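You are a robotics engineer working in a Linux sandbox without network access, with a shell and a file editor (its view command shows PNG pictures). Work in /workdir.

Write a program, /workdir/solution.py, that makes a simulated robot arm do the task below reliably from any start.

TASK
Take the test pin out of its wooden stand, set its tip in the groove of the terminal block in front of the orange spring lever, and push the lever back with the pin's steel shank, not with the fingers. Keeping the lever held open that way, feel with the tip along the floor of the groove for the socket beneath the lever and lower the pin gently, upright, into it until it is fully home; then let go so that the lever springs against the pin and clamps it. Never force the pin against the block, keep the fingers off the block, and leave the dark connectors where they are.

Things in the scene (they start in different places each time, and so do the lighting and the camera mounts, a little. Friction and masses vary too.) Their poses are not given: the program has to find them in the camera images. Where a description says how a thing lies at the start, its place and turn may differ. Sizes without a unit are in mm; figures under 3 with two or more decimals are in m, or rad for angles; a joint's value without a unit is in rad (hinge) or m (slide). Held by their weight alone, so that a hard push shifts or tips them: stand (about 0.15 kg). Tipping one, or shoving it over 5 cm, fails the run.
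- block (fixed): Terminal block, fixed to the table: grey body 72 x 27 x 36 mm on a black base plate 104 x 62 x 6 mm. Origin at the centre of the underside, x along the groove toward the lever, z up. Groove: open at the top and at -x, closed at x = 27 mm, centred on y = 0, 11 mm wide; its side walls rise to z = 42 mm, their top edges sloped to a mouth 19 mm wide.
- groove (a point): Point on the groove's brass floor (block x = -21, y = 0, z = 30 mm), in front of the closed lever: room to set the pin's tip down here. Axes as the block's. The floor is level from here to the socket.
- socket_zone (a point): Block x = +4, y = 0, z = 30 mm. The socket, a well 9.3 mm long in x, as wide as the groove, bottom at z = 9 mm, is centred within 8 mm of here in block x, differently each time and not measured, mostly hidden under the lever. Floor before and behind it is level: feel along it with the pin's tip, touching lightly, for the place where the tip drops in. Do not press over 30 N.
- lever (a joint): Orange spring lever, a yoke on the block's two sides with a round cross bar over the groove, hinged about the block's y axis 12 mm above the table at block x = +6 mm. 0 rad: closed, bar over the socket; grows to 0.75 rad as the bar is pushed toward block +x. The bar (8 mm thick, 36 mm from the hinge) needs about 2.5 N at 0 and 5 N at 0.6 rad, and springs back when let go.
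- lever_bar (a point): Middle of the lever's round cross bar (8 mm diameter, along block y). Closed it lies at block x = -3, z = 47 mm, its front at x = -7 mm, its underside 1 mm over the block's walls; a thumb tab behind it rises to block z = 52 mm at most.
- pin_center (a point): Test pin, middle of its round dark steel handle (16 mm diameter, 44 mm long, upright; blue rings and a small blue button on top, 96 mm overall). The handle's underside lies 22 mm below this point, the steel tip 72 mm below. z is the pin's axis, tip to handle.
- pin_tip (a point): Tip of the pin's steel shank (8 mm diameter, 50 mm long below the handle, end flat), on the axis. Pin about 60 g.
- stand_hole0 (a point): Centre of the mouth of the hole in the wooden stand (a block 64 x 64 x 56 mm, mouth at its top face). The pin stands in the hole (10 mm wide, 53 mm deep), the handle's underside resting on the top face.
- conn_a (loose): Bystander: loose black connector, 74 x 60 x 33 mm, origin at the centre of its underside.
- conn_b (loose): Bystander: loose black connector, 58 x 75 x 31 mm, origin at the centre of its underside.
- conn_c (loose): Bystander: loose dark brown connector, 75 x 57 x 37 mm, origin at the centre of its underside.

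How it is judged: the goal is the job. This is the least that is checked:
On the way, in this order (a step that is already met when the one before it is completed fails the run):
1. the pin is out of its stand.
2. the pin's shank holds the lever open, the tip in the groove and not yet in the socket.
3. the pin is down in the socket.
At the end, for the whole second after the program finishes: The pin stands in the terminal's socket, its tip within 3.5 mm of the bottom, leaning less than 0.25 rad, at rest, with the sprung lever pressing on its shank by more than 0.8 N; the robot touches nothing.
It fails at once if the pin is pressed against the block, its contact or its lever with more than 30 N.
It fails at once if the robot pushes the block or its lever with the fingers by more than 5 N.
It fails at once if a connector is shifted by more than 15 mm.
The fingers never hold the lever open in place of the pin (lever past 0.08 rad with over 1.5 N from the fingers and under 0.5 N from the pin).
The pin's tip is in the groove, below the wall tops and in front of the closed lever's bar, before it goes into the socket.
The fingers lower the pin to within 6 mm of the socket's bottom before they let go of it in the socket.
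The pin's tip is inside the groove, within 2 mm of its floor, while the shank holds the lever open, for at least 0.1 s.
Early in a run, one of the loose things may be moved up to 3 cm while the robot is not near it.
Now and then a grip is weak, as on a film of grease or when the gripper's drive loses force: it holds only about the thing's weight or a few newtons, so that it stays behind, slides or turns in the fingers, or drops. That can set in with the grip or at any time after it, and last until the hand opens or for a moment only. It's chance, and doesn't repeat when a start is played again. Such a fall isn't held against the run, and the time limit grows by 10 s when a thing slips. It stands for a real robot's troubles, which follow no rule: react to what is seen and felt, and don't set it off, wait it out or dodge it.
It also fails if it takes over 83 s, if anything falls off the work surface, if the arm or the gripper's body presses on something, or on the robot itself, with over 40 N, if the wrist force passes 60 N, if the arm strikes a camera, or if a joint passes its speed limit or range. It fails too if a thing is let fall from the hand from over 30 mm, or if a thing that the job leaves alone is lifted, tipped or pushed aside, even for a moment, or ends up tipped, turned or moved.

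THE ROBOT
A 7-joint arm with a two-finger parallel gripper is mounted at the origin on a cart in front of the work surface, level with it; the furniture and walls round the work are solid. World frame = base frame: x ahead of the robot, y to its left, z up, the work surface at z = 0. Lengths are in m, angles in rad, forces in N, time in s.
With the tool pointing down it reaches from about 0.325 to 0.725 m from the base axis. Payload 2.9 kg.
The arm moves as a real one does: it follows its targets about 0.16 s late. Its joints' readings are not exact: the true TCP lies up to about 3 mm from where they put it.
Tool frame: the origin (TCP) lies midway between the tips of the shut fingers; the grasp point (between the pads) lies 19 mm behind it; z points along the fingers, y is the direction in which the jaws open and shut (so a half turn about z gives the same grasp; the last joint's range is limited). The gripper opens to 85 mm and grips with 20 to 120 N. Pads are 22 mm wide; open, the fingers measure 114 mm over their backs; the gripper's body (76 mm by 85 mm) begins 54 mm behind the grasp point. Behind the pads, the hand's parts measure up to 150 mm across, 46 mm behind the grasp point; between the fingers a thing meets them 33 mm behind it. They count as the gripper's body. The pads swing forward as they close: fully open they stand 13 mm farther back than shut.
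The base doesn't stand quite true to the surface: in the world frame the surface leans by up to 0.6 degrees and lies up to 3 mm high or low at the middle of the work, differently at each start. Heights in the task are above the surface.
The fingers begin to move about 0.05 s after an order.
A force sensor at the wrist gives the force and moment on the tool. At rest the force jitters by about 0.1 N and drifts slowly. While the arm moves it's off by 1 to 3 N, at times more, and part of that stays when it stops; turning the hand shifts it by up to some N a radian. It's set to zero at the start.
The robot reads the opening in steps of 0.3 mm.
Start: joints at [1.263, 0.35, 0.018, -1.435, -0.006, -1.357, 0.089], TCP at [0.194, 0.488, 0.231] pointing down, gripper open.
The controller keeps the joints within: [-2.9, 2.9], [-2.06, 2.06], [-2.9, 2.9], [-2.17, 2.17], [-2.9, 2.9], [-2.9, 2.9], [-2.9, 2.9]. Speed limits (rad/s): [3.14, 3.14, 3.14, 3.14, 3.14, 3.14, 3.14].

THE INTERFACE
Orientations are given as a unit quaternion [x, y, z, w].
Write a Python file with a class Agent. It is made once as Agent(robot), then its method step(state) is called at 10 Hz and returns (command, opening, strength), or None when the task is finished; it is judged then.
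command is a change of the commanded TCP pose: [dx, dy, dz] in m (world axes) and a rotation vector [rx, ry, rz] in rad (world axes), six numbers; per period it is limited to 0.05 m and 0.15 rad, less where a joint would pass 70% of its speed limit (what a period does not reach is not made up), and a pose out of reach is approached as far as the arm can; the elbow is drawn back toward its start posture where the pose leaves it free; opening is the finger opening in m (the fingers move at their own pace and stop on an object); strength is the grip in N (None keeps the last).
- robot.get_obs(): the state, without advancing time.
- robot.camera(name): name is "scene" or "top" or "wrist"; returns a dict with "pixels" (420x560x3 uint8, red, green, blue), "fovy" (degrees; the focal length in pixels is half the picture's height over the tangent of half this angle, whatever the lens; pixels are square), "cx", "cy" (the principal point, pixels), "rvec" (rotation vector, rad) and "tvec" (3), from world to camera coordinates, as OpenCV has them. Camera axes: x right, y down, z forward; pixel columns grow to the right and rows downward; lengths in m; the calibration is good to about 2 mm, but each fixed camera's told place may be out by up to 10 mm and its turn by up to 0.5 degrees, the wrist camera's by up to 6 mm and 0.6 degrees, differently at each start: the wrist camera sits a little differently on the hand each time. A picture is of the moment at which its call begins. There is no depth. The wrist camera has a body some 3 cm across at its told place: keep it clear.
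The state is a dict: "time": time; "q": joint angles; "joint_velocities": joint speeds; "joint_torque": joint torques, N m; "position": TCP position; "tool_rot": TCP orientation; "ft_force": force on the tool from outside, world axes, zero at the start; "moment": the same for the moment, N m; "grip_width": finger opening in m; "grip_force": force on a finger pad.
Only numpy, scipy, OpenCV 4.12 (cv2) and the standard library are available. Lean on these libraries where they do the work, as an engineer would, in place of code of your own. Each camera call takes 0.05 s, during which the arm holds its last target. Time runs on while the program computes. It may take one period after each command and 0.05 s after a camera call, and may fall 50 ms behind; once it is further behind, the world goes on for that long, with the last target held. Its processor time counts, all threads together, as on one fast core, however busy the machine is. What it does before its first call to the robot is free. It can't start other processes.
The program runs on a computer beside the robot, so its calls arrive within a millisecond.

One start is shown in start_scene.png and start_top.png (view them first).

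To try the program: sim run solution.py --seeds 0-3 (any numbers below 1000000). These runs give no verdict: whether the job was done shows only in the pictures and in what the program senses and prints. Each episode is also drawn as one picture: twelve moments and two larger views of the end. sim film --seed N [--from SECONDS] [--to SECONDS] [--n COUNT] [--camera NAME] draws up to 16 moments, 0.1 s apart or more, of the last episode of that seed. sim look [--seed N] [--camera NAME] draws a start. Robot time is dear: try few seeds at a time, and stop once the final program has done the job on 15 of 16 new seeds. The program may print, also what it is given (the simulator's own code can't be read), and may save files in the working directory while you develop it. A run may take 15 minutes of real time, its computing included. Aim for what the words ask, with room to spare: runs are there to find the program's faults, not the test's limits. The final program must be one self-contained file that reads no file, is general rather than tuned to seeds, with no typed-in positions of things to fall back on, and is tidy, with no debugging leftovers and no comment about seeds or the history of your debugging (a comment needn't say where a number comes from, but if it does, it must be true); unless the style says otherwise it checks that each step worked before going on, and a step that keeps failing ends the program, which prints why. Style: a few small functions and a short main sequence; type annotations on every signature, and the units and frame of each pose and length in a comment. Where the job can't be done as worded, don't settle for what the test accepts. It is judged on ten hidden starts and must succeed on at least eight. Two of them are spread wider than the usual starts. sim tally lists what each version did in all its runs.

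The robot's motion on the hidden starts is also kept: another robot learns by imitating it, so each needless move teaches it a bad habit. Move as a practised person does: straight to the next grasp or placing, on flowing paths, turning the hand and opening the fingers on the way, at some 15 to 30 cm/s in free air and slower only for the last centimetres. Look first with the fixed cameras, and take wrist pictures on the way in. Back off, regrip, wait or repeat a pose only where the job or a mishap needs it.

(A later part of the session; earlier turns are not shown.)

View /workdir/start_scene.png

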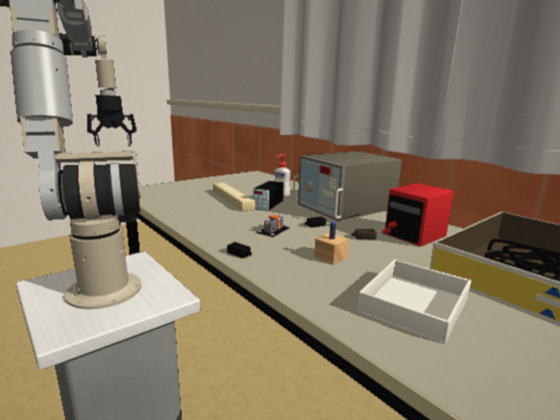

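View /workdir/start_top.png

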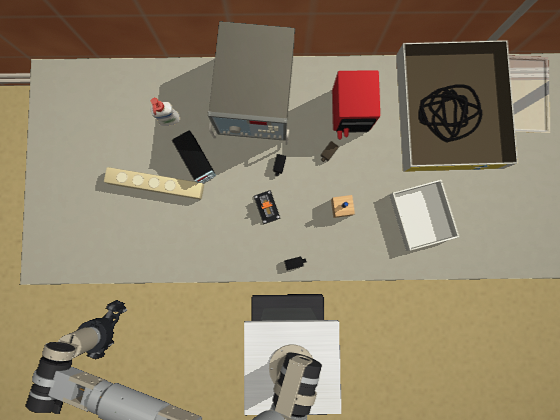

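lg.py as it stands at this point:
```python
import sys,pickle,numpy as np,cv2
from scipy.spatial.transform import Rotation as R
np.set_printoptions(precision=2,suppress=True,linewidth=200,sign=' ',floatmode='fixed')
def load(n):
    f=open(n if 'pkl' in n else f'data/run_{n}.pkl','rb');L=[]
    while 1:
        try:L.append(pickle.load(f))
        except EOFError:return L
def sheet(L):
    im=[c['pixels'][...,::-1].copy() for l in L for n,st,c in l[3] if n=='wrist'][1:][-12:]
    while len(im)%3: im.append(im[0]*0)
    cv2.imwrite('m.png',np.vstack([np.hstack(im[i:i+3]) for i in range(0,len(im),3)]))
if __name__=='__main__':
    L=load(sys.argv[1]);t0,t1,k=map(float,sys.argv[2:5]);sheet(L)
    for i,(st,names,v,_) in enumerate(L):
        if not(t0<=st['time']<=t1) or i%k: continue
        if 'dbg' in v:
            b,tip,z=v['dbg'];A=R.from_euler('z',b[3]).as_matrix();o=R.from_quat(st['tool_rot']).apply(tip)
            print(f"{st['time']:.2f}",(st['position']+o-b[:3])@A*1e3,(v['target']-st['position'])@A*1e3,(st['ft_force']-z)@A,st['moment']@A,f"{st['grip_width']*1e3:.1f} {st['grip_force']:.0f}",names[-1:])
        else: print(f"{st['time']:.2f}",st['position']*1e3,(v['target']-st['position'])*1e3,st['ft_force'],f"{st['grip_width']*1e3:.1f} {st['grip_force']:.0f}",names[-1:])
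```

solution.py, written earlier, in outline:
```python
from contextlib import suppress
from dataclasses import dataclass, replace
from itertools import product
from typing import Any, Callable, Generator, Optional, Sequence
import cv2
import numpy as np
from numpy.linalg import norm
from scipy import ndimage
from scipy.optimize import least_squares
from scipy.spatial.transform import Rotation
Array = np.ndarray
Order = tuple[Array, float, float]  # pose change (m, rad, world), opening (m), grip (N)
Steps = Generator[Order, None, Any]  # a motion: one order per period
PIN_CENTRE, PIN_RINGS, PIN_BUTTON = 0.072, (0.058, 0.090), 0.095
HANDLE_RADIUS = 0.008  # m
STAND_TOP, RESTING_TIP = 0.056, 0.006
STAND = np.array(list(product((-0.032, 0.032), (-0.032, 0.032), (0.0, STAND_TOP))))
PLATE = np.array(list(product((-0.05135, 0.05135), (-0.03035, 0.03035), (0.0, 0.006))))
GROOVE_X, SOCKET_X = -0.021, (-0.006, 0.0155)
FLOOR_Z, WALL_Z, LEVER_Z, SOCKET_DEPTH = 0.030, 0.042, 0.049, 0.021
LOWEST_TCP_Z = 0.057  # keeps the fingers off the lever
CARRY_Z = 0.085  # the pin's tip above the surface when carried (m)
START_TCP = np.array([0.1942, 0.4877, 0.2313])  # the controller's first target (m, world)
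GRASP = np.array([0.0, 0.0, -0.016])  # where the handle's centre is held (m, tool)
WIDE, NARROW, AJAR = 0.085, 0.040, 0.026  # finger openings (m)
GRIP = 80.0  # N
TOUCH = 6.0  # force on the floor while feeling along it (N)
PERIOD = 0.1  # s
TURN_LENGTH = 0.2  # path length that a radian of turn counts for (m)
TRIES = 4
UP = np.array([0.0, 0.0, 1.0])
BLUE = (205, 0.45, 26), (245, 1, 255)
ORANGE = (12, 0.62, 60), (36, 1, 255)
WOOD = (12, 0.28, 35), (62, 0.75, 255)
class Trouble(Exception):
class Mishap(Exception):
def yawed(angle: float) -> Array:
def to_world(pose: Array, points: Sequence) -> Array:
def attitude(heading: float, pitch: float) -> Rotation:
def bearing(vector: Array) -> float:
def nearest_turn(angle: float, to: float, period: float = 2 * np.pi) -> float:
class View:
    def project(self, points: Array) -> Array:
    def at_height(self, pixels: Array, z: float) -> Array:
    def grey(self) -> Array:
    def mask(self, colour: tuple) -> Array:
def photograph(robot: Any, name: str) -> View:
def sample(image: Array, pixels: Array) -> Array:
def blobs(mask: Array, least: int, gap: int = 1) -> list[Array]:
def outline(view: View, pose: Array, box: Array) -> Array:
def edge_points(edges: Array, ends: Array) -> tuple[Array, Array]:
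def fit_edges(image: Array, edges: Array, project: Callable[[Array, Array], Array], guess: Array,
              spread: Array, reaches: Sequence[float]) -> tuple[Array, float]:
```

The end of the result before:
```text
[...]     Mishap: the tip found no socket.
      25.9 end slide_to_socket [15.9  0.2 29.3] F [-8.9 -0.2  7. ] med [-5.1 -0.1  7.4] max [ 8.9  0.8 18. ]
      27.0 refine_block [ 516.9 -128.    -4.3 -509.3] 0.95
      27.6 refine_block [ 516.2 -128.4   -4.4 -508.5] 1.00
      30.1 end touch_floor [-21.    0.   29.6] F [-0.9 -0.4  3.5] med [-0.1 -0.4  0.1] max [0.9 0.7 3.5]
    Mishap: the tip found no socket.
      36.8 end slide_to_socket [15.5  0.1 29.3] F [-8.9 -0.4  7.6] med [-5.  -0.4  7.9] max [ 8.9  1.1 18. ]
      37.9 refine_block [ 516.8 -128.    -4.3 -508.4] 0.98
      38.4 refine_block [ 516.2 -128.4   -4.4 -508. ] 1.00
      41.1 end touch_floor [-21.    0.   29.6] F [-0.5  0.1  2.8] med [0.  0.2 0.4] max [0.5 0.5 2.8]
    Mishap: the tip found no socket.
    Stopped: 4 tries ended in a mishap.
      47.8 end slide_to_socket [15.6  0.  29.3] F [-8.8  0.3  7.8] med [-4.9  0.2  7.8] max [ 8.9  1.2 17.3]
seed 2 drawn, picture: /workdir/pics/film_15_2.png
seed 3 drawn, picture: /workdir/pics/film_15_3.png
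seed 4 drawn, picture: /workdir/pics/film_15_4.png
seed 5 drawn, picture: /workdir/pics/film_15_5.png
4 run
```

```bash
cd /workdir; python3 lg.py 8692332464 2.7 6 1 | cut -c1-120; python3 lg.py 8692332464 10.1 11.6 1| cut -c1-80; echo;  python3 lg.py 8692332464 16.2 18.2 1| cut -c1-100; echo s3; python3 lg.py 8692332433 14.5 20.6 2| cut -c1-100; echo s4; python3 lg.py 8692421864 3 4.5 1; echo s5; python3 lg.py 8692445954 12.5 15.5 1| cut -c1-100; python3 -c "
import lg;L=lg.load('8692445954');lg.sheet([l for l in L if 5<l[0]['time']<16.5])"; sim film --seed 5 --from 14.5 --to 15.3 --n 4 --camera wrist
```

```text
2.70 [ 479.29  265.02   81.87] [  0.17  -1.77 -21.10] [-0.18 -0.40  0.15] 40.1 0 ['move']
2.80 [ 478.80  264.92   71.72] [  0.66  -1.67 -10.95] [-0.32 -0.17 -0.88] 40.1 0 ['wait']
2.90 [ 478.41  264.80   64.91] [ 1.05 -1.55 -4.14] [-0.45  0.33 -0.77] 40.1 0 ['wait']
3.00 [ 478.75  264.34   62.19] [ 0.71 -1.09 -1.42] [ 0.18 -0.26 -0.21] 34.2 0 ['wait']
3.10 [ 479.19  263.84   61.31] [ 0.27 -0.59 -0.54] [ 0.05 -0.24 -0.28] 19.3 0 ['wait']
3.20 [ 479.42  263.76   61.38] [ 0.03 -0.51 -0.61] [-0.31  0.20  4.72] 14.3 78 ['wait']
3.30 [ 479.43  263.71   61.13] [ 0.03 -0.46  2.64] [-0.23  0.18  6.43] 14.3 79 ['move']
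3.45 [ 479.30  263.35   60.21] [ 0.15 -0.10  6.55] [-0.05 -0.25 -0.01] 16.0 2 ['move']
3.55 [ 479.40  263.27   60.13] [ 0.06 -0.02 17.64] [ 0.41 -0.12  0.28] 16.0 1 ['move']
3.65 [ 477.67  261.80   61.50] [  1.79   1.45  28.27] [ 0.85 -0.52 -0.65] 16.0 1 ['move']
3.75 [ 476.79  260.77   69.22] [  2.66   2.48  20.55] [-0.64 -0.04 -0.17] 16.0 1 ['wait']
3.90 [ 478.77  262.66   84.08] [ 0.69  0.59  5.69] [ 0.05  0.05  0.85] 21.7 0 ['wait']
4.00 [ 478.64  263.52   87.47] [ 0.82 -0.27  2.30] [ 0.17  0.28  0.21] 36.5 0 ['wait']
4.10 [ 478.86  263.29   88.65] [ 0.60 -0.05  1.12] [ 0.27 -0.39  0.02] 40.1 0 ['wait']
4.20 [ 478.99  263.31   89.13] [ 0.46 -0.06  0.64] [-0.01 -0.25  0.17] 40.1 0 ['wait']
4.30 [ 479.15  263.28   89.40] [ 0.30 -0.04  0.37] [ 0.24 -0.30  0.11] 40.1 0 ['wait']
4.40 [ 479.36  263.32   89.63] [ 0.09 -0.07 -7.86] [ 0.26 -0.16  0.09] 40.1 0 ['move']
4.50 [ 479.46  263.39   89.59] [ -0.01  -0.15 -18.82] [ 0.20  0.04  0.18] 40.1 0 ['move']
4.60 [ 481.34  264.55   89.05] [ -1.89  -1.30 -26.65] [ 0.50 -0.07  1.64] 40.1 0 ['move']
4.70 [ 482.15  265.18   80.60] [ -2.69  -1.94 -19.83] [ 0.15 -0.56  0.74] 40.1 0 ['move']
4.80 [ 480.82  264.43   70.80] [ -1.36  -1.18 -10.03] [ 0.27  0.07 -0.69] 40.1 0 ['wait']
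4.90 [ 480.18  263.88   65.11] [-0.72 -0.63 -4.34] [ 0.07 -0.33 -0.32] 40.1 0 ['wait']
5.00 [ 479.97  263.60   62.71] [-0.52 -0.35 -1.94] [-0.08 -0.13 -0.60] 34.2 0 ['wait']
5.10 [ 479.77  263.50   61.70] [-0.31 -0.25 -0.93] [ 0.24 -0.26 -0.31] 19.3 0 ['wait']
5.20 [ 479.82  263.55   61.71] [-0.37 -0.30 -0.94] [ 0.04  0.32  4.10] 14.3 78 ['wait']
5.30 [ 479.83  263.53   61.71] [-0.37 -0.28  2.06] [-0.27  0.16  5.14] 14.3 78 ['move']
5.45 [ 479.82  263.56   61.68] [-0.36 -0.31  5.09] [-0.31  0.19  7.46] 14.3 78 ['move']
5.55 [ 479.80  263.56   61.67] [-0.35 -0.32 16.10] [-0.22  0.35  7.48] 14.3 78 ['move']
5.65 [ 478.71  262.89   61.78] [  0.74   0.36  27.99] [ 0.58  1.16 -0.19] 14.3 78 ['move']
5.75 [ 475.55  261.01   66.92] [  3.97   2.39  37.84] [-0.11 -0.72 -1.57] 14.3 78 ['move']
5.90 [ 477.57  262.08   83.90] [  2.02   1.46  35.82] [-0.08 -0.62 -1.03] 14.3 78 ['move']
6.00 [ 477.69  262.30   96.70] [  1.91   1.26  38.01] [-0.65 -0.69 -1.16] 14.3 78 ['move']
10.10 [-21.04   0.07  31.21] [ 0.04 -0.07 -0.72] [-0.53  0.19  0.07] [ 0.01 -0.0
10.20 [-21.04   0.06  30.94] [ 0.05 -0.06 -0.72] [-0.52  0.05  0.22] [ 0.01  0.0
10.30 [-21.07   0.04  30.64] [ 0.07 -0.04 -0.65] [-0.55  0.14  1.03] [ 0.01  0.0
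10.40 [-21.06   0.02  30.60] [ 0.95 -0.03 -0.81] [-0.77  0.25  2.69] [ 0.03  0.0
10.55 [-21.07   0.00  30.50] [ 1.85 -0.02 -0.65] [-1.41  0.34  5.13] [ 0.02  0.2
10.65 [-21.00  -0.05  30.33] [ 2.65  0.04 -0.20] [-2.55  0.70 10.97] [ 0.10  0.5
10.75 [-20.88  -0.13  30.19] [ 3.41  0.12  0.29] [-3.62  1.22 15.99] [ 0.17  0.7
10.85 [-20.81  -0.23  30.04] [ 4.21  0.22  0.82] [-4.89  1.12 19.69] [ 0.25  1.0
10.95 [-20.11  -0.29  30.10] [ 4.41  0.28  0.98] [-4.96  0.92 18.62] [ 0.17  1.1
11.05 [-19.44  -0.39  30.21] [ 4.61  0.37  1.06] [-4.84  0.87 17.33] [ 0.14  1.1
11.15 [-18.67  -0.55  30.31] [ 4.73  0.51  1.11] [-4.51  0.82 15.75] [ 0.09  1.0
11.25 [-17.80  -0.66  30.36] [ 4.76  0.61  1.20] [-4.71  0.50 14.70] [ 0.05  0.9
11.35 [-17.01  -0.75  30.40] [ 4.85  0.70  1.29] [-3.65  0.48 13.77] [ 0.04  0.8
11.45 [-16.14  -0.87  30.42] [ 4.88  0.80  1.38] [-4.22  0.29 12.93] [ 0.02  0.8
11.55 [-15.29  -0.93  30.43] [ 4.92  0.87  1.46] [-3.98  0.32 12.04] [ 0.01  0.7

16.25 [ 8.89 -1.13 30.15] [ 7.70  1.01  3.38] [-7.29  0.50  5.93] [ 0.03  1.63 -0.02] 14.3 79 ['slid
16.35 [ 9.32 -1.11 30.06] [ 7.76  0.99  3.45] [-7.07  0.61  5.47] [ 0.03  1.59 -0.04] 14.3 79 ['slid
16.45 [ 9.81 -1.07 29.94] [ 7.77  0.95  3.48] [-6.75  0.54  4.03] [ 0.02  1.49 -0.02] 14.3 79 ['slid
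16.55 [10.49 -1.14 29.71] [ 7.10  1.01  3.35] [-4.99  0.56  1.19] [ 0.06  1.09 -0.02] 14.3 78 ['slid
16.65 [11.08 -1.08 29.59] [ 6.53  0.96  3.06] [-5.63  0.45  0.29] [ 0.05  1.19 -0.02] 14.3 78 ['slid
16.75 [11.40 -1.13 29.48] [ 6.21  1.00  2.90] [-5.53  0.45  1.02] [ 0.06  1.17 -0.02] 14.3 78 ['slid
16.85 [11.64 -1.09 29.43] [ 5.97  0.96  2.65] [-5.73  0.36  1.09] [ 0.06  1.23 -0.03] 14.3 78 ['slid
16.95 [11.74 -1.09 29.36] [ 6.37  0.96  2.59] [-5.85  0.42  2.11] [ 0.06  1.26 -0.02] 14.3 78 ['slid
17.05 [11.69 -1.13 29.18] [ 6.40  0.99  2.58] [-5.78  0.54  1.97] [ 0.09  1.23 -0.02] 14.3 78 ['slid
17.15 [11.58 -1.17 28.83] [ 6.46  1.03  2.72] [-5.85  0.73  1.81] [ 0.13  1.19 -0.03] 14.3 78 ['slid
17.25 [11.56 -1.16 28.62] [ 6.46  1.01  2.75] [-5.59  0.80  1.95] [ 0.15  1.18 -0.03] 14.3 78 ['slid
17.35 [11.54 -1.17 28.49] [ 6.98  1.01  2.71] [-5.58  0.95  2.03] [ 0.15  1.16 -0.02] 14.3 78 ['slid
17.45 [11.57 -1.13 28.38] [ 6.93  0.97  2.50] [-6.12  0.78  1.08] [ 0.11  1.30 -0.04] 14.3 78 ['slid
17.55 [11.73 -1.16 28.24] [ 7.25  1.00  2.53] [-6.86  0.70  2.28] [ 0.10  1.47 -0.05] 14.3 78 ['slid
17.65 [11.71 -1.14 27.99] [ 7.01  0.98  1.49] [-6.83  0.61  2.18] [ 0.10  1.52 -0.02] 14.3 78 ['lowe
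17.80 [11.73 -1.13 27.59] [ 6.82  0.96  0.50] [-7.15  0.59  2.51] [ 0.12  1.56 -0.01] 14.3 78 ['lowe
17.90 [11.71 -1.13 27.05] [ 6.61  0.96 -0.37] [-7.86  0.45  2.58] [ 0.09  1.69 -0.04] 14.3 78 ['lowe
18.00 [11.85 -1.06 26.32] [ 6.18  0.88 -1.04] [-8.94  0.21  3.01] [ 0.02  2.00 -0.05] 14.3 79 ['lowe
18.10 [11.99 -1.00 25.53] [ 5.64  0.82 -1.65] [-10.48   0.06   3.41] [-0.09  2.34 -0.05] 14.3 79 ['l
18.20 [12.16 -0.80 24.77] [ 5.03  0.62 -2.07] [-11.84  -0.14   4.61] [-0.11  2.75 -0.05] 14.3 79 ['l
s3
14.55 [  2.69   0.28  30.09] [ 7.37 -0.22  2.81] [-5.22 -0.18  6.65] [-0.09  1.29 -0.00] 14.3 79 ['s
14.75 [  3.58   0.28  30.00] [ 7.47 -0.22  2.90] [-5.38  0.12  6.32] [-0.07  1.31 -0.01] 14.3 79 ['s
14.95 [  4.51   0.34  29.83] [ 7.52 -0.28  3.02] [-5.03 -0.08  5.23] [-0.08  1.22 -0.01] 14.3 79 ['s
15.15 [  5.71   0.53  29.11] [ 6.81 -0.48  3.08] [-4.33 -0.21 -1.02] [-0.07  1.07 -0.03] 14.3 78 ['s
15.35 [  7.28   0.56  29.48] [ 5.30 -0.52  2.11] [-7.13  0.01  1.48] [ 0.01  1.76 -0.02] 14.3 78 ['s
15.55 [  7.30   0.52  29.21] [ 6.25 -0.47  2.11] [-7.02 -0.01  2.14] [ 0.01  1.77 -0.03] 14.3 78 ['s
15.75 [  7.43   0.56  28.60] [ 7.06 -0.50  2.57] [-8.51 -0.18  2.82] [-0.03  2.17 -0.03] 14.3 79 ['s
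15.95 [  7.53   0.58  28.18] [ 6.74 -0.52  2.89] [-9.78 -0.25  3.42] [-0.04  2.46 -0.02] 14.3 79 ['s
16.15 [  7.55   0.57  28.03] [ 6.60 -0.51  2.93] [-9.92 -0.31  3.42] [-0.05  2.52 -0.04] 14.3 79 ['s
16.35 [  7.54   0.50  28.02] [ 6.48 -0.47  2.83] [-10.13  -0.07   3.27] [ 0.01  2.56 -0.04] 14.3 79 
16.55 [  7.54   0.55  28.00] [ 6.34 -0.51  2.75] [-10.19  -0.24   3.35] [-0.02  2.54 -0.03] 14.3 79 
16.75 [  7.54   0.53  28.00] [ 6.23 -0.49  2.64] [-10.20  -0.30   3.34] [-0.03  2.56 -0.02] 14.3 79 
16.95 [  7.52   0.52  27.99] [ 6.12 -0.48  2.55] [-10.27  -0.24   3.40] [-0.05  2.55 -0.04] 14.3 79 
17.15 [  7.53   0.54  28.01] [ 5.99 -0.50  2.43] [-10.20  -0.43   3.38] [-0.06  2.54 -0.03] 14.3 79 
17.35 [  7.53   0.54  27.99] [ 5.87 -0.50  2.34] [-10.15  -0.34   3.37] [-0.05  2.58 -0.03] 14.3 79 
17.55 [  7.54   0.53  28.01] [ 5.73 -0.49  2.21] [-10.26  -0.41   3.33] [-0.05  2.56 -0.04] 14.3 79 
17.75 [  7.53   0.55  28.01] [ 5.62 -0.51  2.11] [-10.23  -0.38   3.38] [-0.07  2.56 -0.03] 14.3 79 
17.95 [  7.55   0.58  28.02] [ 5.48 -0.53  2.00] [-10.29  -0.27   3.39] [-0.05  2.55 -0.03] 14.3 79 
18.15 [  7.54   0.59  28.00] [ 5.37 -0.55  1.92] [-10.23  -0.34   3.52] [-0.06  2.55 -0.03] 14.3 79 
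18.35 [  7.55   0.56  27.99] [ 5.23 -0.52  1.83] [-10.25  -0.25   3.51] [-0.06  2.56 -0.03] 14.3 79 
18.55 [  7.56   0.58  28.03] [ 5.10 -0.53  1.68] [-10.20  -0.32   3.31] [-0.05  2.56 -0.03] 14.3 79 
18.75 [  7.54   0.59  27.99] [ 5.01 -0.54  1.61] [-10.18  -0.38   3.41] [-0.05  2.57 -0.03] 14.3 79 
18.95 [  7.56   0.56  28.02] [ 4.86 -0.52  1.47] [-10.31  -0.31   3.38] [-0.06  2.55 -0.03] 14.3 79 
19.15 [  7.57   0.57  28.03] [ 4.73 -0.52  1.37] [-10.18  -0.33   3.32] [-0.04  2.54 -0.03] 14.3 79 
19.35 [  7.55   0.57  28.02] [ 4.62 -0.52  1.27] [-10.28  -0.32   3.44] [-0.06  2.56 -0.03] 14.3 79 
19.55 [  7.55   0.59  28.02] [ 4.52 -0.54  1.17] [-10.15  -0.36   3.40] [-0.06  2.55 -0.03] 14.3 79 
19.75 [  7.54   0.56  28.00] [ 4.40 -0.52  1.09] [-10.20  -0.26   3.48] [-0.06  2.55 -0.03] 14.3 79 
19.95 [  7.46   0.56  27.76] [ 4.49 -0.52  1.19] [-9.45 -0.13  2.87] [-0.03  2.39 -0.02] 14.3 79 ['s
20.15 [  7.44   0.52  27.66] [ 4.47 -0.48  1.18] [-9.56 -0.13  3.19] [-0.03  2.38 -0.03] 14.3 79 ['s
20.35 [  7.47   0.56  27.62] [ 4.37 -0.52  1.12] [-9.69  0.04  3.35] [-0.02  2.39 -0.03] 14.3 79 ['s
20.60 [  7.45   0.56  27.41] [ 3.68 -0.52 -1.39] [-9.36 -0.07  3.19] [-0.04  2.34 -0.02] 14.3 79 ['l
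s4
3.00 [ 485.20  147.74   70.60] [ 0.31 -0.39 -8.63] [ 0.31  0.36  0.08] 40.1 0 ['wait']
3.10 [ 485.11  147.81   65.16] [ 0.40 -0.47 -3.19] [ 0.09  0.07  0.46] 40.1 0 ['wait']
3.20 [ 485.09  148.21   63.01] [ 0.42 -0.87 -1.04] [ 0.62  0.12  0.59] 34.2 0 ['wait']
3.30 [ 485.11  148.34   62.25] [ 0.39 -1.00 -0.28] [ 0.62  0.23  0.99] 19.3 0 ['wait']
3.40 [ 485.36  148.18   62.26] [ 0.14 -0.84 -0.29] [ 0.65  0.36  6.56] 14.3 78 ['wait']
3.50 [ 485.36  148.22   62.19] [ 0.14 -0.87  2.78] [-0.84 -0.19 11.43] 14.3 79 ['move']
3.65 [ 485.44  148.25   62.12] [ 0.07 -0.91  5.85] [-3.34 -0.94 16.68] 14.3 79 ['move']
3.75 [ 485.49  148.26   62.20] [ 0.01 -0.92 16.77] [-0.55 -0.63  9.41] 14.3 79 ['move']
3.85 [ 485.07  148.14   63.01] [ 0.43 -0.80 27.96] [ 1.67  0.37 -0.67] 14.3 78 ['move']
3.95 [ 482.01  146.60   69.54] [  3.63   1.05  36.43] [-0.61 -0.15 -0.96] 14.3 78 ['move']
4.10 [ 483.74  147.04   85.85] [  2.05   0.91  34.91] [ 0.37 -0.13 -0.81] 15.7 5 ['move']
4.20 [ 484.10  147.35   98.31] [  1.71   0.66  37.44] [ 0.57 -0.33 -0.45] 14.0 78 ['move']
4.35 [ 484.66  147.84  116.53] [ 1.25 -6.79 30.40] [ 0.04  0.01 -0.79] 14.0 78 ['move']
4.50 [ 485.27  148.05  132.08] [  0.83 -20.84  21.94] [ 0.61  0.24 -0.28] 14.0 78 ['move']
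s5
12.55 [-0.18 -0.96 29.12] [ 6.05  0.88  1.47] [-5.02 -0.35  6.15] [-0.04  1.15 -0.02] 14.3 79 ['slid
12.65 [ 0.25 -0.96 29.03] [ 6.12  0.88  1.57] [-4.90 -0.37  6.16] [-0.05  1.13  0.00] 14.3 79 ['slid
12.75 [ 1.26 -0.92 28.97] [ 5.64  0.84  1.47] [-4.45 -0.33  3.07] [-0.09  1.01 -0.01] 14.3 79 ['slid
12.85 [ 2.85 -0.80 28.84] [ 4.11  0.72  1.14] [-4.26 -0.60  0.37] [-0.11  0.94 -0.01] 14.3 78 ['slid
12.95 [ 3.62 -0.79 28.83] [ 3.33  0.72  0.86] [-5.96 -0.83  0.90] [-0.17  1.38 -0.01] 14.3 78 ['slid
13.05 [ 4.64 -0.68 29.04] [ 2.39  0.61  0.39] [-4.03 -0.33  1.19] [-0.04  0.90 -0.00] 14.3 78 ['slid
13.15 [ 5.09 -0.62 29.18] [ 1.97  0.55  0.06] [-4.98 -0.67  1.80] [-0.11  1.07 -0.00] 14.3 78 ['slid
13.25 [ 5.37 -0.58 29.17] [ 2.20  0.50 -0.10] [-4.96 -0.78  2.09] [-0.13  1.11 -0.01] 14.3 78 ['slid
13.35 [ 5.60 -0.56 29.16] [ 2.47  0.48 -0.16] [-5.15 -0.74  2.70] [-0.16  1.18  0.01] 14.3 78 ['slid
13.45 [ 6.01 -0.54 29.16] [ 2.58  0.46 -0.18] [-5.55 -0.89  3.70] [-0.18  1.29  0.01] 14.3 78 ['slid
13.55 [ 6.59 -0.52 29.13] [ 2.52  0.45 -0.16] [-5.85 -0.98  4.24] [-0.17  1.33 -0.02] 14.3 78 ['slid
13.65 [ 7.22 -0.43 29.15] [ 2.42  0.37 -0.20] [-6.07 -0.98  4.77] [-0.17  1.40  0.00] 14.3 79 ['slid
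13.75 [ 7.87 -0.35 29.13] [ 2.29  0.30 -0.19] [-5.87 -1.00  4.90] [-0.16  1.41 -0.01] 14.3 79 ['slid
13.85 [ 8.58 -0.24 29.16] [ 2.12  0.21 -0.24] [-6.24 -0.87  5.15] [-0.16  1.45 -0.01] 14.3 79 ['slid
13.95 [ 9.23 -0.20 29.14] [ 1.99  0.18 -0.22] [-6.27 -0.91  5.45] [-0.18  1.50 -0.01] 14.3 79 ['slid
14.05 [ 9.88 -0.09 29.15] [ 1.87  0.08 -0.23] [-6.42 -0.96  5.61] [-0.20  1.53 -0.00] 14.3 79 ['slid
14.15 [10.54 -0.01 29.13] [ 1.74  0.01 -0.19] [-6.90 -1.03  6.06] [-0.18  1.61 -0.00] 14.3 79 ['slid
14.25 [ 11.22   0.08  29.15] [ 1.59 -0.07 -0.21] [-6.86 -0.85  6.09] [-0.17  1.67 -0.03] 14.3 79 ['s
14.35 [ 11.80   0.16  29.14] [ 1.53 -0.14 -0.22] [-6.91 -0.75  5.75] [-0.17  1.63 -0.01] 14.3 79 ['s
14.45 [ 12.12   0.18  29.12] [ 1.68 -0.16 -0.19] [-7.33 -0.82  6.08] [-0.16  1.71 -0.02] 14.3 79 ['s
14.55 [ 12.55   0.23  29.10] [ 1.74 -0.21 -0.15] [-7.54 -0.83  6.58] [-0.16  1.78 -0.01] 14.3 79 ['s
14.65 [ 12.90   0.32  29.09] [ 1.87 -0.30 -0.11] [-7.75 -0.59  6.78] [-0.14  1.79 -0.01] 14.3 79 ['s
14.75 [ 13.40   0.33  29.12] [ 1.87 -0.31 -0.13] [-7.83 -0.73  6.54] [-0.15  1.82 -0.02] 14.3 79 ['s
14.85 [ 13.77   0.39  29.11] [ 1.99 -0.36 -0.10] [-8.09 -0.78  6.79] [-0.14  1.90 -0.02] 14.3 79 ['s
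14.95 [ 14.19   0.39  29.09] [ 2.06 -0.36 -0.07] [-8.01 -0.76  6.70] [-0.14  1.91 -0.00] 14.3 79 ['s
15.05 [ 14.62   0.44  29.10] [ 2.13 -0.41 -0.05] [-8.47 -0.71  7.06] [-0.14  1.96 -0.02] 14.3 79 ['s
15.15 [ 15.00   0.49  29.11] [ 2.23 -0.46 -0.04] [-8.59 -0.69  7.02] [-0.13  1.98 -0.02] 14.3 79 ['s
15.25 [ 15.41   0.51  29.11] [ 2.31 -0.47 -0.01] [-8.97 -0.86  7.10] [-0.13  2.03 -0.02] 14.3 79 ['s
15.35 [ 15.81   0.51  29.08] [ 1.73 -0.44  5.01] [-8.92 -0.65  6.88] [-0.12  2.07 -0.03] 14.3 79 ['m
15.45 [ 16.01   0.54  29.18] [ 1.33 -0.43  9.91] [-7.41 -0.60  1.86] [-0.10  1.72 -0.02] 14.3 79 ['m
picture: /workdir/pics/part_0_5.png
```

```bash
cd /workdir; cat > kin.py <<'E'
import lg,numpy as np,pickle,sys
from solution import attitude
from scipy.spatial.transform import Rotation
from scipy.optimize import least_squares
SG=[1,1,1,-1,1,-1,1];AX='zyzyzyz'
def frames(q):
    Rr=Rotation.identity(len(q));A=[]
    for i,(a,s) in enumerate(zip(AX,SG)):
        Rr=Rr*Rotation.from_euler(a,s*q[:,i]);A.append(Rr.as_matrix())
    return A
Q=[l[0] for n in('8692332464','8692332433','8692445954','88391673') for l in lg.load(n)]+[l[0] for l in pickle.load(open('data/survey.pkl','rb'))[0]]
q=np.array([s['q'] for s in Q]);p=np.array([s['position'] for s in Q]);A=frames(q)
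cols=[(0,2),(0,0),(0,1),(1,1),(2,2),(2,0),(2,1),(3,2),(3,0),(4,1),(5,2),(5,0)]
M=np.stack([A[i][:,:,j] for i,j in cols],2).reshape(-1,len(cols));X=np.linalg.lstsq(M,p.ravel(),rcond=1e-6)[0]
def jac(q,ext=0):
    A=[a[0] for a in frames(q[None])];J=[]
    for k in range(7):
        r=sum(A[i][:,j]*x for (i,j),x in zip(cols,X) if i>=k)+A[6][:,2]*ext;a=A[k][:,'xyz'.index(AX[k])]*SG[k];J.append(np.r_[np.cross(a,r),a])
    return np.array(J).T
if __name__=='__main__':
  print(X*1e3,abs(M@X-p.ravel()).max())
  np.set_printoptions(precision=1)
  for n,t0,t1,k in(('8692445954',8.4,14.2,2),('8692445954',19,25,2),('8692332433',9.8,17,3)):
    L=lg.load(n);print(n)
    for i in range(3,len(L)):
        st,_,v,_=L[i]
        if not t0<st['time']<t1 or i%k:continue
        ref=.45*L[i-2][2]['target']+.55*L[i-3][2]['target']
        e=np.r_[ref-st['position'],(attitude(*v['angles'])*Rotation.from_quat(st['tool_rot']).inv()).as_rotvec()]
        J=jac(st['q']);F=st['ft_force']-v['dbg'][2];tau=jac(st['q'],.05)[:3].T@F;Az=Rotation.from_euler('z',v['dbg'][0][3]).as_matrix()
        s=[1,3,5];print(f"{st['time']:.2f}",(st['position']-v['dbg'][0][:3])@Az*1e3,'F',F@Az,'err',(np.linalg.pinv(J)@e)[s]*1e3,'ext',tau[s],'tq',st['joint_torque'][s],'dq',(st['q']-L[i-1][0]['q'])[s]*1e4)
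E
python3 kin.py
```

```text
[227.82  -0.00  32.80  32.80 423.87  -0.00 -57.04 385.34   0.00 -52.65 312.78   0.00] 2.3869795029440866e-15
8692445954
8.50 [-21.1   0.2  86.9] F [-0.1  0.0  0.3] err [-0.5  0.3 -0.2] ext [-0.2  0.1 -0.0] tq [-20.5   6.1   0.9] dq [-0.4 -7.6  7.6]
8.70 [-21.2   0.2  86.3] F [ 0.2  0.1  0.4] err [-0.6  0.3 -0.1] ext [-0.2  0.2  0.1] tq [-21.9   6.1   0.9] dq [-0.0 -6.7  7.3]
8.90 [-21.2   0.3  86.0] F [-0.2  0.0  2.8] err [-0.5 -0.1  0.7] ext [-1.4  0.8 -0.1] tq [-23.2   5.5   1.0] dq [-0.9 -2.3 -0.6]
9.15 [-21.1   0.2  85.9] F [-0.5  0.5  6.4] err [ 0.4 -0.2  2.3] ext [-3.2  1.9 -0.1] tq [-19.4   7.0   1.0] dq [-0.5  0.3 -3.9]
9.35 [-20.9  -0.0  85.8] F [-2.3  0.9 10.0] err [ 3.1  4.3  0.9] ext [-4.7  2.1 -0.7] tq [-13.2  12.2   0.4] dq [-0.9  0.0 -1.0]
9.55 [-19.2  -0.3  85.8] F [-2.1  0.1  9.4] err [ 3.9  6.3 -1.5] ext [-4.4  1.9 -0.7] tq [-13.5  13.5  -0.5] dq [ 12.7  21.7   0.4]
9.75 [-17.6  -0.6  85.8] F [-1.8  0.0  8.6] err [ 3.7  6.6 -1.5] ext [-4.1  1.8 -0.6] tq [-13.9  13.7  -0.4] dq [ 13.1  23.0 -10.4]
9.95 [-15.8  -0.7  85.8] F [-1.8 -0.0  8.0] err [ 3.6  6.7 -1.5] ext [-3.8  1.6 -0.6] tq [-14.2  13.8  -0.4] dq [ 13.7  23.5 -10.5]
10.15 [-14.0  -0.7  85.8] F [-1.6  0.0  7.5] err [ 3.5  6.8 -1.6] ext [-3.6  1.6 -0.5] tq [-14.5  13.9  -0.5] dq [ 14.0  23.6 -10.1]
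10.35 [-12.3  -0.8  85.8] F [-1.7 -0.0  7.2] err [ 3.4  6.9 -1.6] ext [-3.4  1.4 -0.6] tq [-14.7  14.1  -0.5] dq [ 14.2  24.5 -10.6]
10.55 [-10.5  -0.8  85.8] F [-1.6  0.1  6.9] err [ 3.3  7.0 -1.7] ext [-3.3  1.4 -0.6] tq [-14.9  14.1  -0.5] dq [14.2 24.3 -9.9]
10.75 [-9.9 -0.8 85.8] F [-4.6 -0.1 10.0] err [ 3.6  7.6  0.9] ext [-4.3  0.7 -1.6] tq [-14.2  14.9   0.4] dq [ 11.6  20.6 -24.8]
10.95 [-8.5 -0.7 85.8] F [-4.9 -0.2  9.6] err [ 3.2  7.6  1.6] ext [-4.1  0.4 -1.7] tq [-14.5  15.3   0.5] dq [ 14.5  24.8 -12.5]
11.15 [-6.9 -0.7 85.8] F [-4.8 -0.1  8.6] err [ 3.0  7.9  1.4] ext [-3.6  0.2 -1.7] tq [-14.9  15.5   0.4] dq [ 14.4  25.3 -11.8]
11.35 [-5.4 -0.7 85.8] F [-4.7 -0.1  8.3] err [ 3.1  8.3  1.2] ext [-3.5  0.1 -1.6] tq [-15.1  15.7   0.4] dq [10.4 18.2 -8.4]
11.55 [-4.4 -0.7 85.7] F [-4.7 -0.2  7.9] err [ 2.8  8.2  1.3] ext [-3.3 -0.0 -1.7] tq [-15.3  15.8   0.5] dq [ 8.4 13.8 -7.1]
11.75 [-3.5 -0.7 85.7] F [-5.1 -0.4  7.4] err [ 2.7  8.2  1.3] ext [-2.9 -0.4 -1.8] tq [-15.5  15.9   0.4] dq [ 7.4 13.5 -6.6]
11.95 [-2.6 -0.7 85.7] F [-5.1 -0.3  7.2] err [ 2.7  8.4  1.4] ext [-2.8 -0.5 -1.8] tq [-15.7  16.1   0.5] dq [ 7.4 13.4 -6.4]
12.15 [-1.7 -0.6 85.7] F [-5.0 -0.2  7.3] err [ 2.6  8.5  1.4] ext [-2.9 -0.3 -1.7] tq [-15.9  16.1   0.5] dq [ 8.2 13.0 -6.5]
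12.35 [-0.7 -0.6 85.7] F [-5.1 -0.2  6.6] err [ 2.5  8.6  1.4] ext [-2.5 -0.6 -1.8] tq [-16.0  16.3   0.5] dq [ 8.2 13.3 -6.1]
12.55 [ 0.2 -0.6 85.6] F [-5.0 -0.4  6.2] err [ 2.5  8.7  1.3] ext [-2.3 -0.7 -1.8] tq [-16.3  16.4   0.5] dq [ 8.3 13.4 -5.8]
12.75 [ 1.7 -0.6 85.5] F [-4.4 -0.3  3.1] err [ 1.8  8.1  0.9] ext [-0.8 -1.4 -1.6] tq [-17.5  17.3   0.4] dq [14.5 22.4 -2.0]
12.95 [ 4.0 -0.5 85.3] F [-6.0 -0.8  0.9] err [-0.0  5.2  1.1] ext [ 0.7 -3.0 -2.1] tq [-19.2  19.1   0.8] dq [ 15.9  26.2 -13.1]
13.15 [ 5.3 -0.3 85.7] F [-5.0 -0.7  1.8] err [ 0.3  2.6  2.3] ext [-0.0 -2.2 -1.8] tq [-18.4  18.0   1.7] dq [ 2.9  9.4 -2.1]
13.35 [ 5.8 -0.2 85.7] F [-5.2 -0.7  2.7] err [ 0.2  0.9  3.5] ext [-0.4 -2.0 -1.9] tq [-18.0  18.0   2.8] dq [ 2.9  4.6 -0.5]
13.55 [ 6.8 -0.2 85.6] F [-5.8 -1.0  4.2] err [ 0.5  0.6  3.4] ext [-1.1 -1.9 -2.1] tq [-17.5  17.8   2.7] dq [  7.4  11.6   0.1]
13.75 [ 8.0 -0.0 85.6] F [-5.9 -1.0  4.9] err [ 0.7  0.7  2.5] ext [-1.5 -1.7 -2.1] tq [-17.4  17.8   2.3] dq [ 8.5 13.9 -0.5]
13.95 [  9.3   0.1  85.6] F [-6.3 -0.9  5.5] err [ 0.8  0.8  1.4] ext [-1.7 -1.7 -2.3] tq [-17.2  17.8   1.9] dq [ 8.3 13.5 -0.3]
14.15 [ 10.6   0.2  85.6] F [-6.9 -1.0  6.1] err [ 0.9  0.8  0.4] ext [-1.9 -1.9 -2.5] tq [-17.2  17.9   1.3] dq [ 8.8 14.4 -0.9]
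8692445954
19.05 [-21.1   0.3  86.8] F [-0.0 -0.0 -0.1] err [ 0.1  0.3 -0.2] ext [ 0.1 -0.1 -0.0] tq [-16.7   6.1   0.9] dq [ 4.2 -2.6  7.3]
19.25 [-21.1   0.3  86.3] F [-0.1  0.0  0.0] err [ 0.1  0.2 -0.1] ext [-0.0 -0.0 -0.0] tq [-16.8   6.1   0.9] dq [ 4.3 -2.2  7.1]
19.50 [-20.9   0.3  86.1] F [-1.2  0.1  6.0] err [ 0.6 -0.5  0.8] ext [-2.8  1.3 -0.4] tq [-14.4   5.9   1.4] dq [ 2.8  1.8  2.2]
19.70 [-20.8   0.3  85.9] F [-2.8  0.4 17.0] err [ 2.8  2.5  0.5] ext [-8.2  4.0 -0.9] tq [-10.2  11.1   0.9] dq [ 3.6  2.8 -1.5]
19.90 [-19.8   0.5  85.9] F [-3.9 -0.8 16.2] err [ 3.3  5.0 -1.3] ext [-7.5  2.9 -1.4] tq [-10.7  12.3   0.3] dq [ 14.1  24.0 -11.5]
20.10 [-18.3   0.8  86.0] F [-3.2 -0.5 13.3] err [ 2.9  5.9 -2.2] ext [-6.2  2.5 -1.2] tq [-11.8  12.6   0.0] dq [ 15.9  26.5 -12.1]
20.30 [-16.5   0.7  86.0] F [-2.9  0.1 11.5] err [ 2.6  6.3 -2.7] ext [-5.4  2.2 -1.0] tq [-12.4  12.9  -0.2] dq [ 17.2  27.0 -11.1]
20.50 [-14.7   0.5  86.0] F [-2.1  0.4 10.5] err [ 2.5  6.6 -3.2] ext [-5.0  2.3 -0.7] tq [-13.0  13.1  -0.3] dq [ 16.4  26.8 -10.7]
20.70 [-13.0   0.2  86.0] F [-1.7  0.2  9.3] err [ 2.3  6.9 -3.4] ext [-4.5  2.1 -0.6] tq [-13.5  13.3  -0.3] dq [ 16.8  26.5 -11.2]
20.90 [-11.2  -0.2  86.0] F [-1.9  0.2  8.7] err [ 2.3  7.2 -3.6] ext [-4.2  1.8 -0.6] tq [-13.9  13.6  -0.4] dq [ 16.5  26.5 -11.0]
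21.10 [-9.9 -0.4 86.0] F [-3.1  0.1  9.9] err [ 2.3  7.6 -2.6] ext [-4.6  1.6 -1.1] tq [-13.8  14.0   0.0] dq [ 15.4  24.6 -22.4]
21.30 [-9.3 -0.3 85.9] F [-5.1  0.1 11.5] err [ 2.6  8.5 -0.3] ext [-5.0  1.0 -1.7] tq [-13.4  14.8   0.7] dq [ 14.1  23.8 -21.5]
21.50 [-7.7 -0.3 86.0] F [-5.3  0.0 10.3] err [ 2.4  8.9 -0.5] ext [-4.4  0.5 -1.8] tq [-14.0  15.1   0.6] dq [ 16.2  26.5 -12.9]
21.70 [-6.1 -0.3 85.9] F [-5.1 -0.2  9.6] err [ 2.4  9.3 -0.6] ext [-4.1  0.3 -1.8] tq [-14.4  15.2   0.6] dq [ 15.2  24.8 -10.9]
21.90 [-5.0 -0.2 85.9] F [-5.2 -0.0  9.1] err [ 2.2  9.5 -0.6] ext [-3.8  0.2 -1.8] tq [-14.6  15.5   0.6] dq [ 9.8 16.5 -8.4]
22.10 [-4.1 -0.2 85.9] F [-4.9 -0.1  8.6] err [ 2.1  9.5 -0.6] ext [-3.6  0.1 -1.7] tq [-14.8  15.6   0.6] dq [ 9.4 15.0 -6.9]
22.30 [-3.2 -0.1 85.9] F [-5.2  0.1  8.2] err [ 2.0  9.6 -0.6] ext [-3.4 -0.1 -1.8] tq [-15.1  15.7   0.6] dq [ 8.8 15.3 -7.5]
22.50 [-2.3 -0.1 85.9] F [-5.2 -0.4  8.0] err [ 2.0  9.8 -0.6] ext [-3.2 -0.2 -1.8] tq [-15.2  15.9   0.6] dq [ 8.7 15.0 -6.9]
22.70 [-1.4  0.0 85.9] F [-5.3 -0.2  7.7] err [ 1.9 10.0 -0.6] ext [-3.1 -0.4 -1.8] tq [-15.5  16.0   0.6] dq [ 9.3 14.3 -6.6]
22.90 [-0.6  0.1 85.9] F [-5.2 -0.3  7.3] err [ 1.8 10.1 -0.6] ext [-2.8 -0.5 -1.9] tq [-15.6  16.1   0.6] dq [ 8.6 15.0 -6.9]
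23.10 [  0.3   0.1  85.8] F [-5.1 -0.4  6.7] err [ 1.8 10.3 -0.6] ext [-2.6 -0.6 -1.8] tq [-15.8  16.3   0.6] dq [ 9.4 14.7 -6.3]
23.30 [  1.2   0.2  85.7] F [-5.3 -0.5  6.0] err [ 1.6 10.4 -0.7] ext [-2.2 -1.0 -1.9] tq [-16.1  16.4   0.5] dq [10.2 14.1 -5.6]
23.50 [  2.5   0.4  85.4] F [-4.4 -0.1  1.2] err [ 0.8 10.0 -1.2] ext [ 0.2 -2.0 -1.5] tq [-18.5  17.7   0.3] dq [15.4 19.3 -2.2]
23.70 [  4.7   0.6  85.8] F [-4.6 -0.4 -1.6] err [-0.4  6.3 -0.2] ext [ 1.7 -3.0 -1.6] tq [-19.6  18.5   0.7] dq [  7.7  22.4 -12.6]
23.90 [  6.2   0.4  86.2] F [-4.4  0.3 -1.3] err [-0.1  2.5  2.0] ext [ 1.5 -2.7 -1.5] tq [-19.5  18.6   1.9] dq [ 3.5  8.5 -0.2]
24.10 [  7.2   0.3  86.1] F [-4.4  0.2 -0.5] err [ 0.2  0.9  1.9] ext [ 1.1 -2.5 -1.5] tq [-19.1  18.3   2.6] dq [  3.8   0.9  21.4]
24.30 [  8.1   0.3  85.9] F [-5.2  0.4  3.0] err [ 0.7 -0.2  1.4] ext [-0.7 -1.7 -1.7] tq [-17.8  17.3   2.9] dq [ 1.6  0.4  7.7]
24.50 [  8.5   0.3  85.9] F [-6.3  0.3  4.9] err [ 1.1 -1.0  2.2] ext [-1.5 -1.6 -2.1] tq [-16.9  17.3   2.9] dq [ 4.8  7.7 -1.1]
24.70 [  9.5   0.4  85.9] F [-7.0 -0.1  6.0] err [ 1.4 -0.3  1.2] ext [-1.9 -1.8 -2.4] tq [-16.8  17.5   2.5] dq [ 7.6 13.1 -0.9]
24.90 [ 10.8   0.3  85.8] F [-7.1 -0.1  6.4] err [ 1.5 -0.1 -0.0] ext [-2.1 -1.7 -2.4] tq [-16.8  17.7   2.0] dq [ 9.3 14.3 -0.8]
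8692332433
10.10 [-21.0  -0.0  86.4] F [ 0.1  0.2  2.8] err [ 0.5 -0.2  0.8] ext [-1.5  1.0  0.0] tq [-17.5   5.6   1.0] dq [ 1.7  0.4 -0.3]
10.45 [-21.0  -0.1  86.1] F [-0.4  0.8 14.5] err [ 2.6  2.5  1.4] ext [-7.8  4.6 -0.1] tq [-11.8  10.6   0.4] dq [ 4.7  4.5 -5.1]
10.75 [-20.0   0.0  86.1] F [-4.4  0.0 15.8] err [ 3.0  5.4  2.1] ext [-7.7  2.8 -1.6] tq [-12.6  12.6   0.5] dq [ 15.5  25.9 -20.2]
11.05 [-17.6   0.4  86.2] F [-3.7 -0.3 13.4] err [ 2.5  6.2  1.3] ext [-6.6  2.4 -1.3] tq [-13.8  13.2   0.2] dq [ 17.5  29.9 -12.5]
11.35 [-15.0   0.3  86.3] F [-3.4  0.3 11.2] err [ 2.3  6.7  0.5] ext [-5.5  1.9 -1.2] tq [-14.6  13.4   0.0] dq [ 17.7  29.7 -12.2]
11.65 [-12.3  -0.1  86.3] F [-2.4  0.3  9.5] err [ 2.1  7.1 -0.0] ext [-4.7  1.9 -0.8] tq [-15.2  13.7  -0.2] dq [ 17.7  29.0 -11.6]
11.95 [-10.1  -0.4  86.3] F [-3.5  0.6  9.9] err [ 2.1  7.7  0.8] ext [-4.8  1.4 -1.2] tq [-15.3  14.2   0.2] dq [ 16.7  26.9 -23.4]
12.25 [-8.8 -0.4 86.3] F [-5.9  0.0 11.4] err [ 2.5  8.8  3.3] ext [-5.2  0.5 -2.1] tq [-15.2  15.2   0.8] dq [ 16.8  28.7 -14.1]
12.55 [-6.3 -0.4 86.3] F [-5.9 -0.2 10.4] err [ 2.3  9.4  3.0] ext [-4.6  0.2 -2.1] tq [-15.9  15.5   0.8] dq [ 15.9  27.8 -13.3]
12.85 [-4.7 -0.3 86.4] F [-5.6 -0.4  9.2] err [ 2.1  9.5  2.9] ext [-4.0 -0.0 -2.0] tq [-16.2  15.7   0.7] dq [ 9.6 17.2 -8.5]
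13.15 [-3.4 -0.2 86.4] F [-5.4 -0.4  8.8] err [ 2.0  9.8  2.9] ext [-3.8 -0.1 -2.0] tq [-16.6  15.9   0.8] dq [ 9.6 16.6 -8.7]
13.45 [-2.0 -0.1 86.4] F [-5.5 -0.5  8.4] err [ 1.9  9.9  2.9] ext [-3.6 -0.3 -2.0] tq [-16.8  16.1   0.7] dq [ 9.4 16.1 -8.5]
13.75 [-0.4  0.0 86.4] F [-5.3 -0.4  7.9] err [  1.7  10.0   2.6] ext [-3.4 -0.3 -1.9] tq [-17.2  16.2   0.6] dq [ 9.6 16.3 -6.7]
14.05 [  1.0   0.1  86.4] F [-5.3 -0.1  7.5] err [  1.6  10.1   2.6] ext [-3.2 -0.4 -1.9] tq [-17.5  16.3   0.6] dq [ 9.1 16.5 -7.3]
14.35 [  2.4   0.1  86.4] F [-5.0 -0.3  6.9] err [  1.5  10.3   2.6] ext [-2.9 -0.4 -1.8] tq [-17.7  16.5   0.6] dq [ 9.3 16.1 -7.4]
14.65 [  3.8   0.2  86.3] F [-5.3 -0.3  6.5] err [  1.4  10.4   2.6] ext [-2.6 -0.7 -1.9] tq [-18.0  16.6   0.6] dq [10.2 16.0 -7.8]
14.95 [  5.2   0.2  86.1] F [-5.0 -0.1  5.2] err [  1.1  10.7   2.3] ext [-2.0 -1.0 -1.8] tq [-18.6  16.9   0.5] dq [10.8 15.3 -5.3]
15.25 [  7.7   0.5  85.8] F [-6.4 -0.1 -0.5] err [-0.6  8.6  1.9] ext [ 1.5 -3.6 -2.3] tq [-21.7  19.9   0.9] dq [ 12.2  33.2 -10.2]
15.55 [  8.0   0.4  85.5] F [-7.0 -0.0  2.1] err [ 0.2  7.2  4.5] ext [ 0.1 -3.1 -2.5] tq [-20.5  19.9   1.6] dq [ 3.3 -0.1  0.5]
15.85 [  8.3   0.4  84.7] F [-9.3 -0.2  2.9] err [ 0.2  8.3  5.5] ext [ 0.1 -4.1 -3.3] tq [-20.6  20.6   1.9] dq [ 10.1  12.0 -11.5]
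16.15 [  8.4   0.4  84.3] F [-9.9 -0.3  3.4] err [ 0.3  9.1  6.2] ext [-0.0 -4.2 -3.6] tq [-20.7  20.8   2.2] dq [ 0.5  0.5  0.2]
16.45 [  8.4   0.4  84.3] F [-10.2  -0.2   3.4] err [ 0.0  8.3  6.9] ext [ 0.1 -4.4 -3.6] tq [-21.1  20.0   2.4] dq [ 0.3 -0.1 -0.1]
16.75 [  8.4   0.4  84.3] F [-10.2  -0.3   3.3] err [-0.2  7.5  7.4] ext [ 0.1 -4.4 -3.6] tq [-21.6  19.0   2.6] dq [-0.3 -0.0 -0.1]
```

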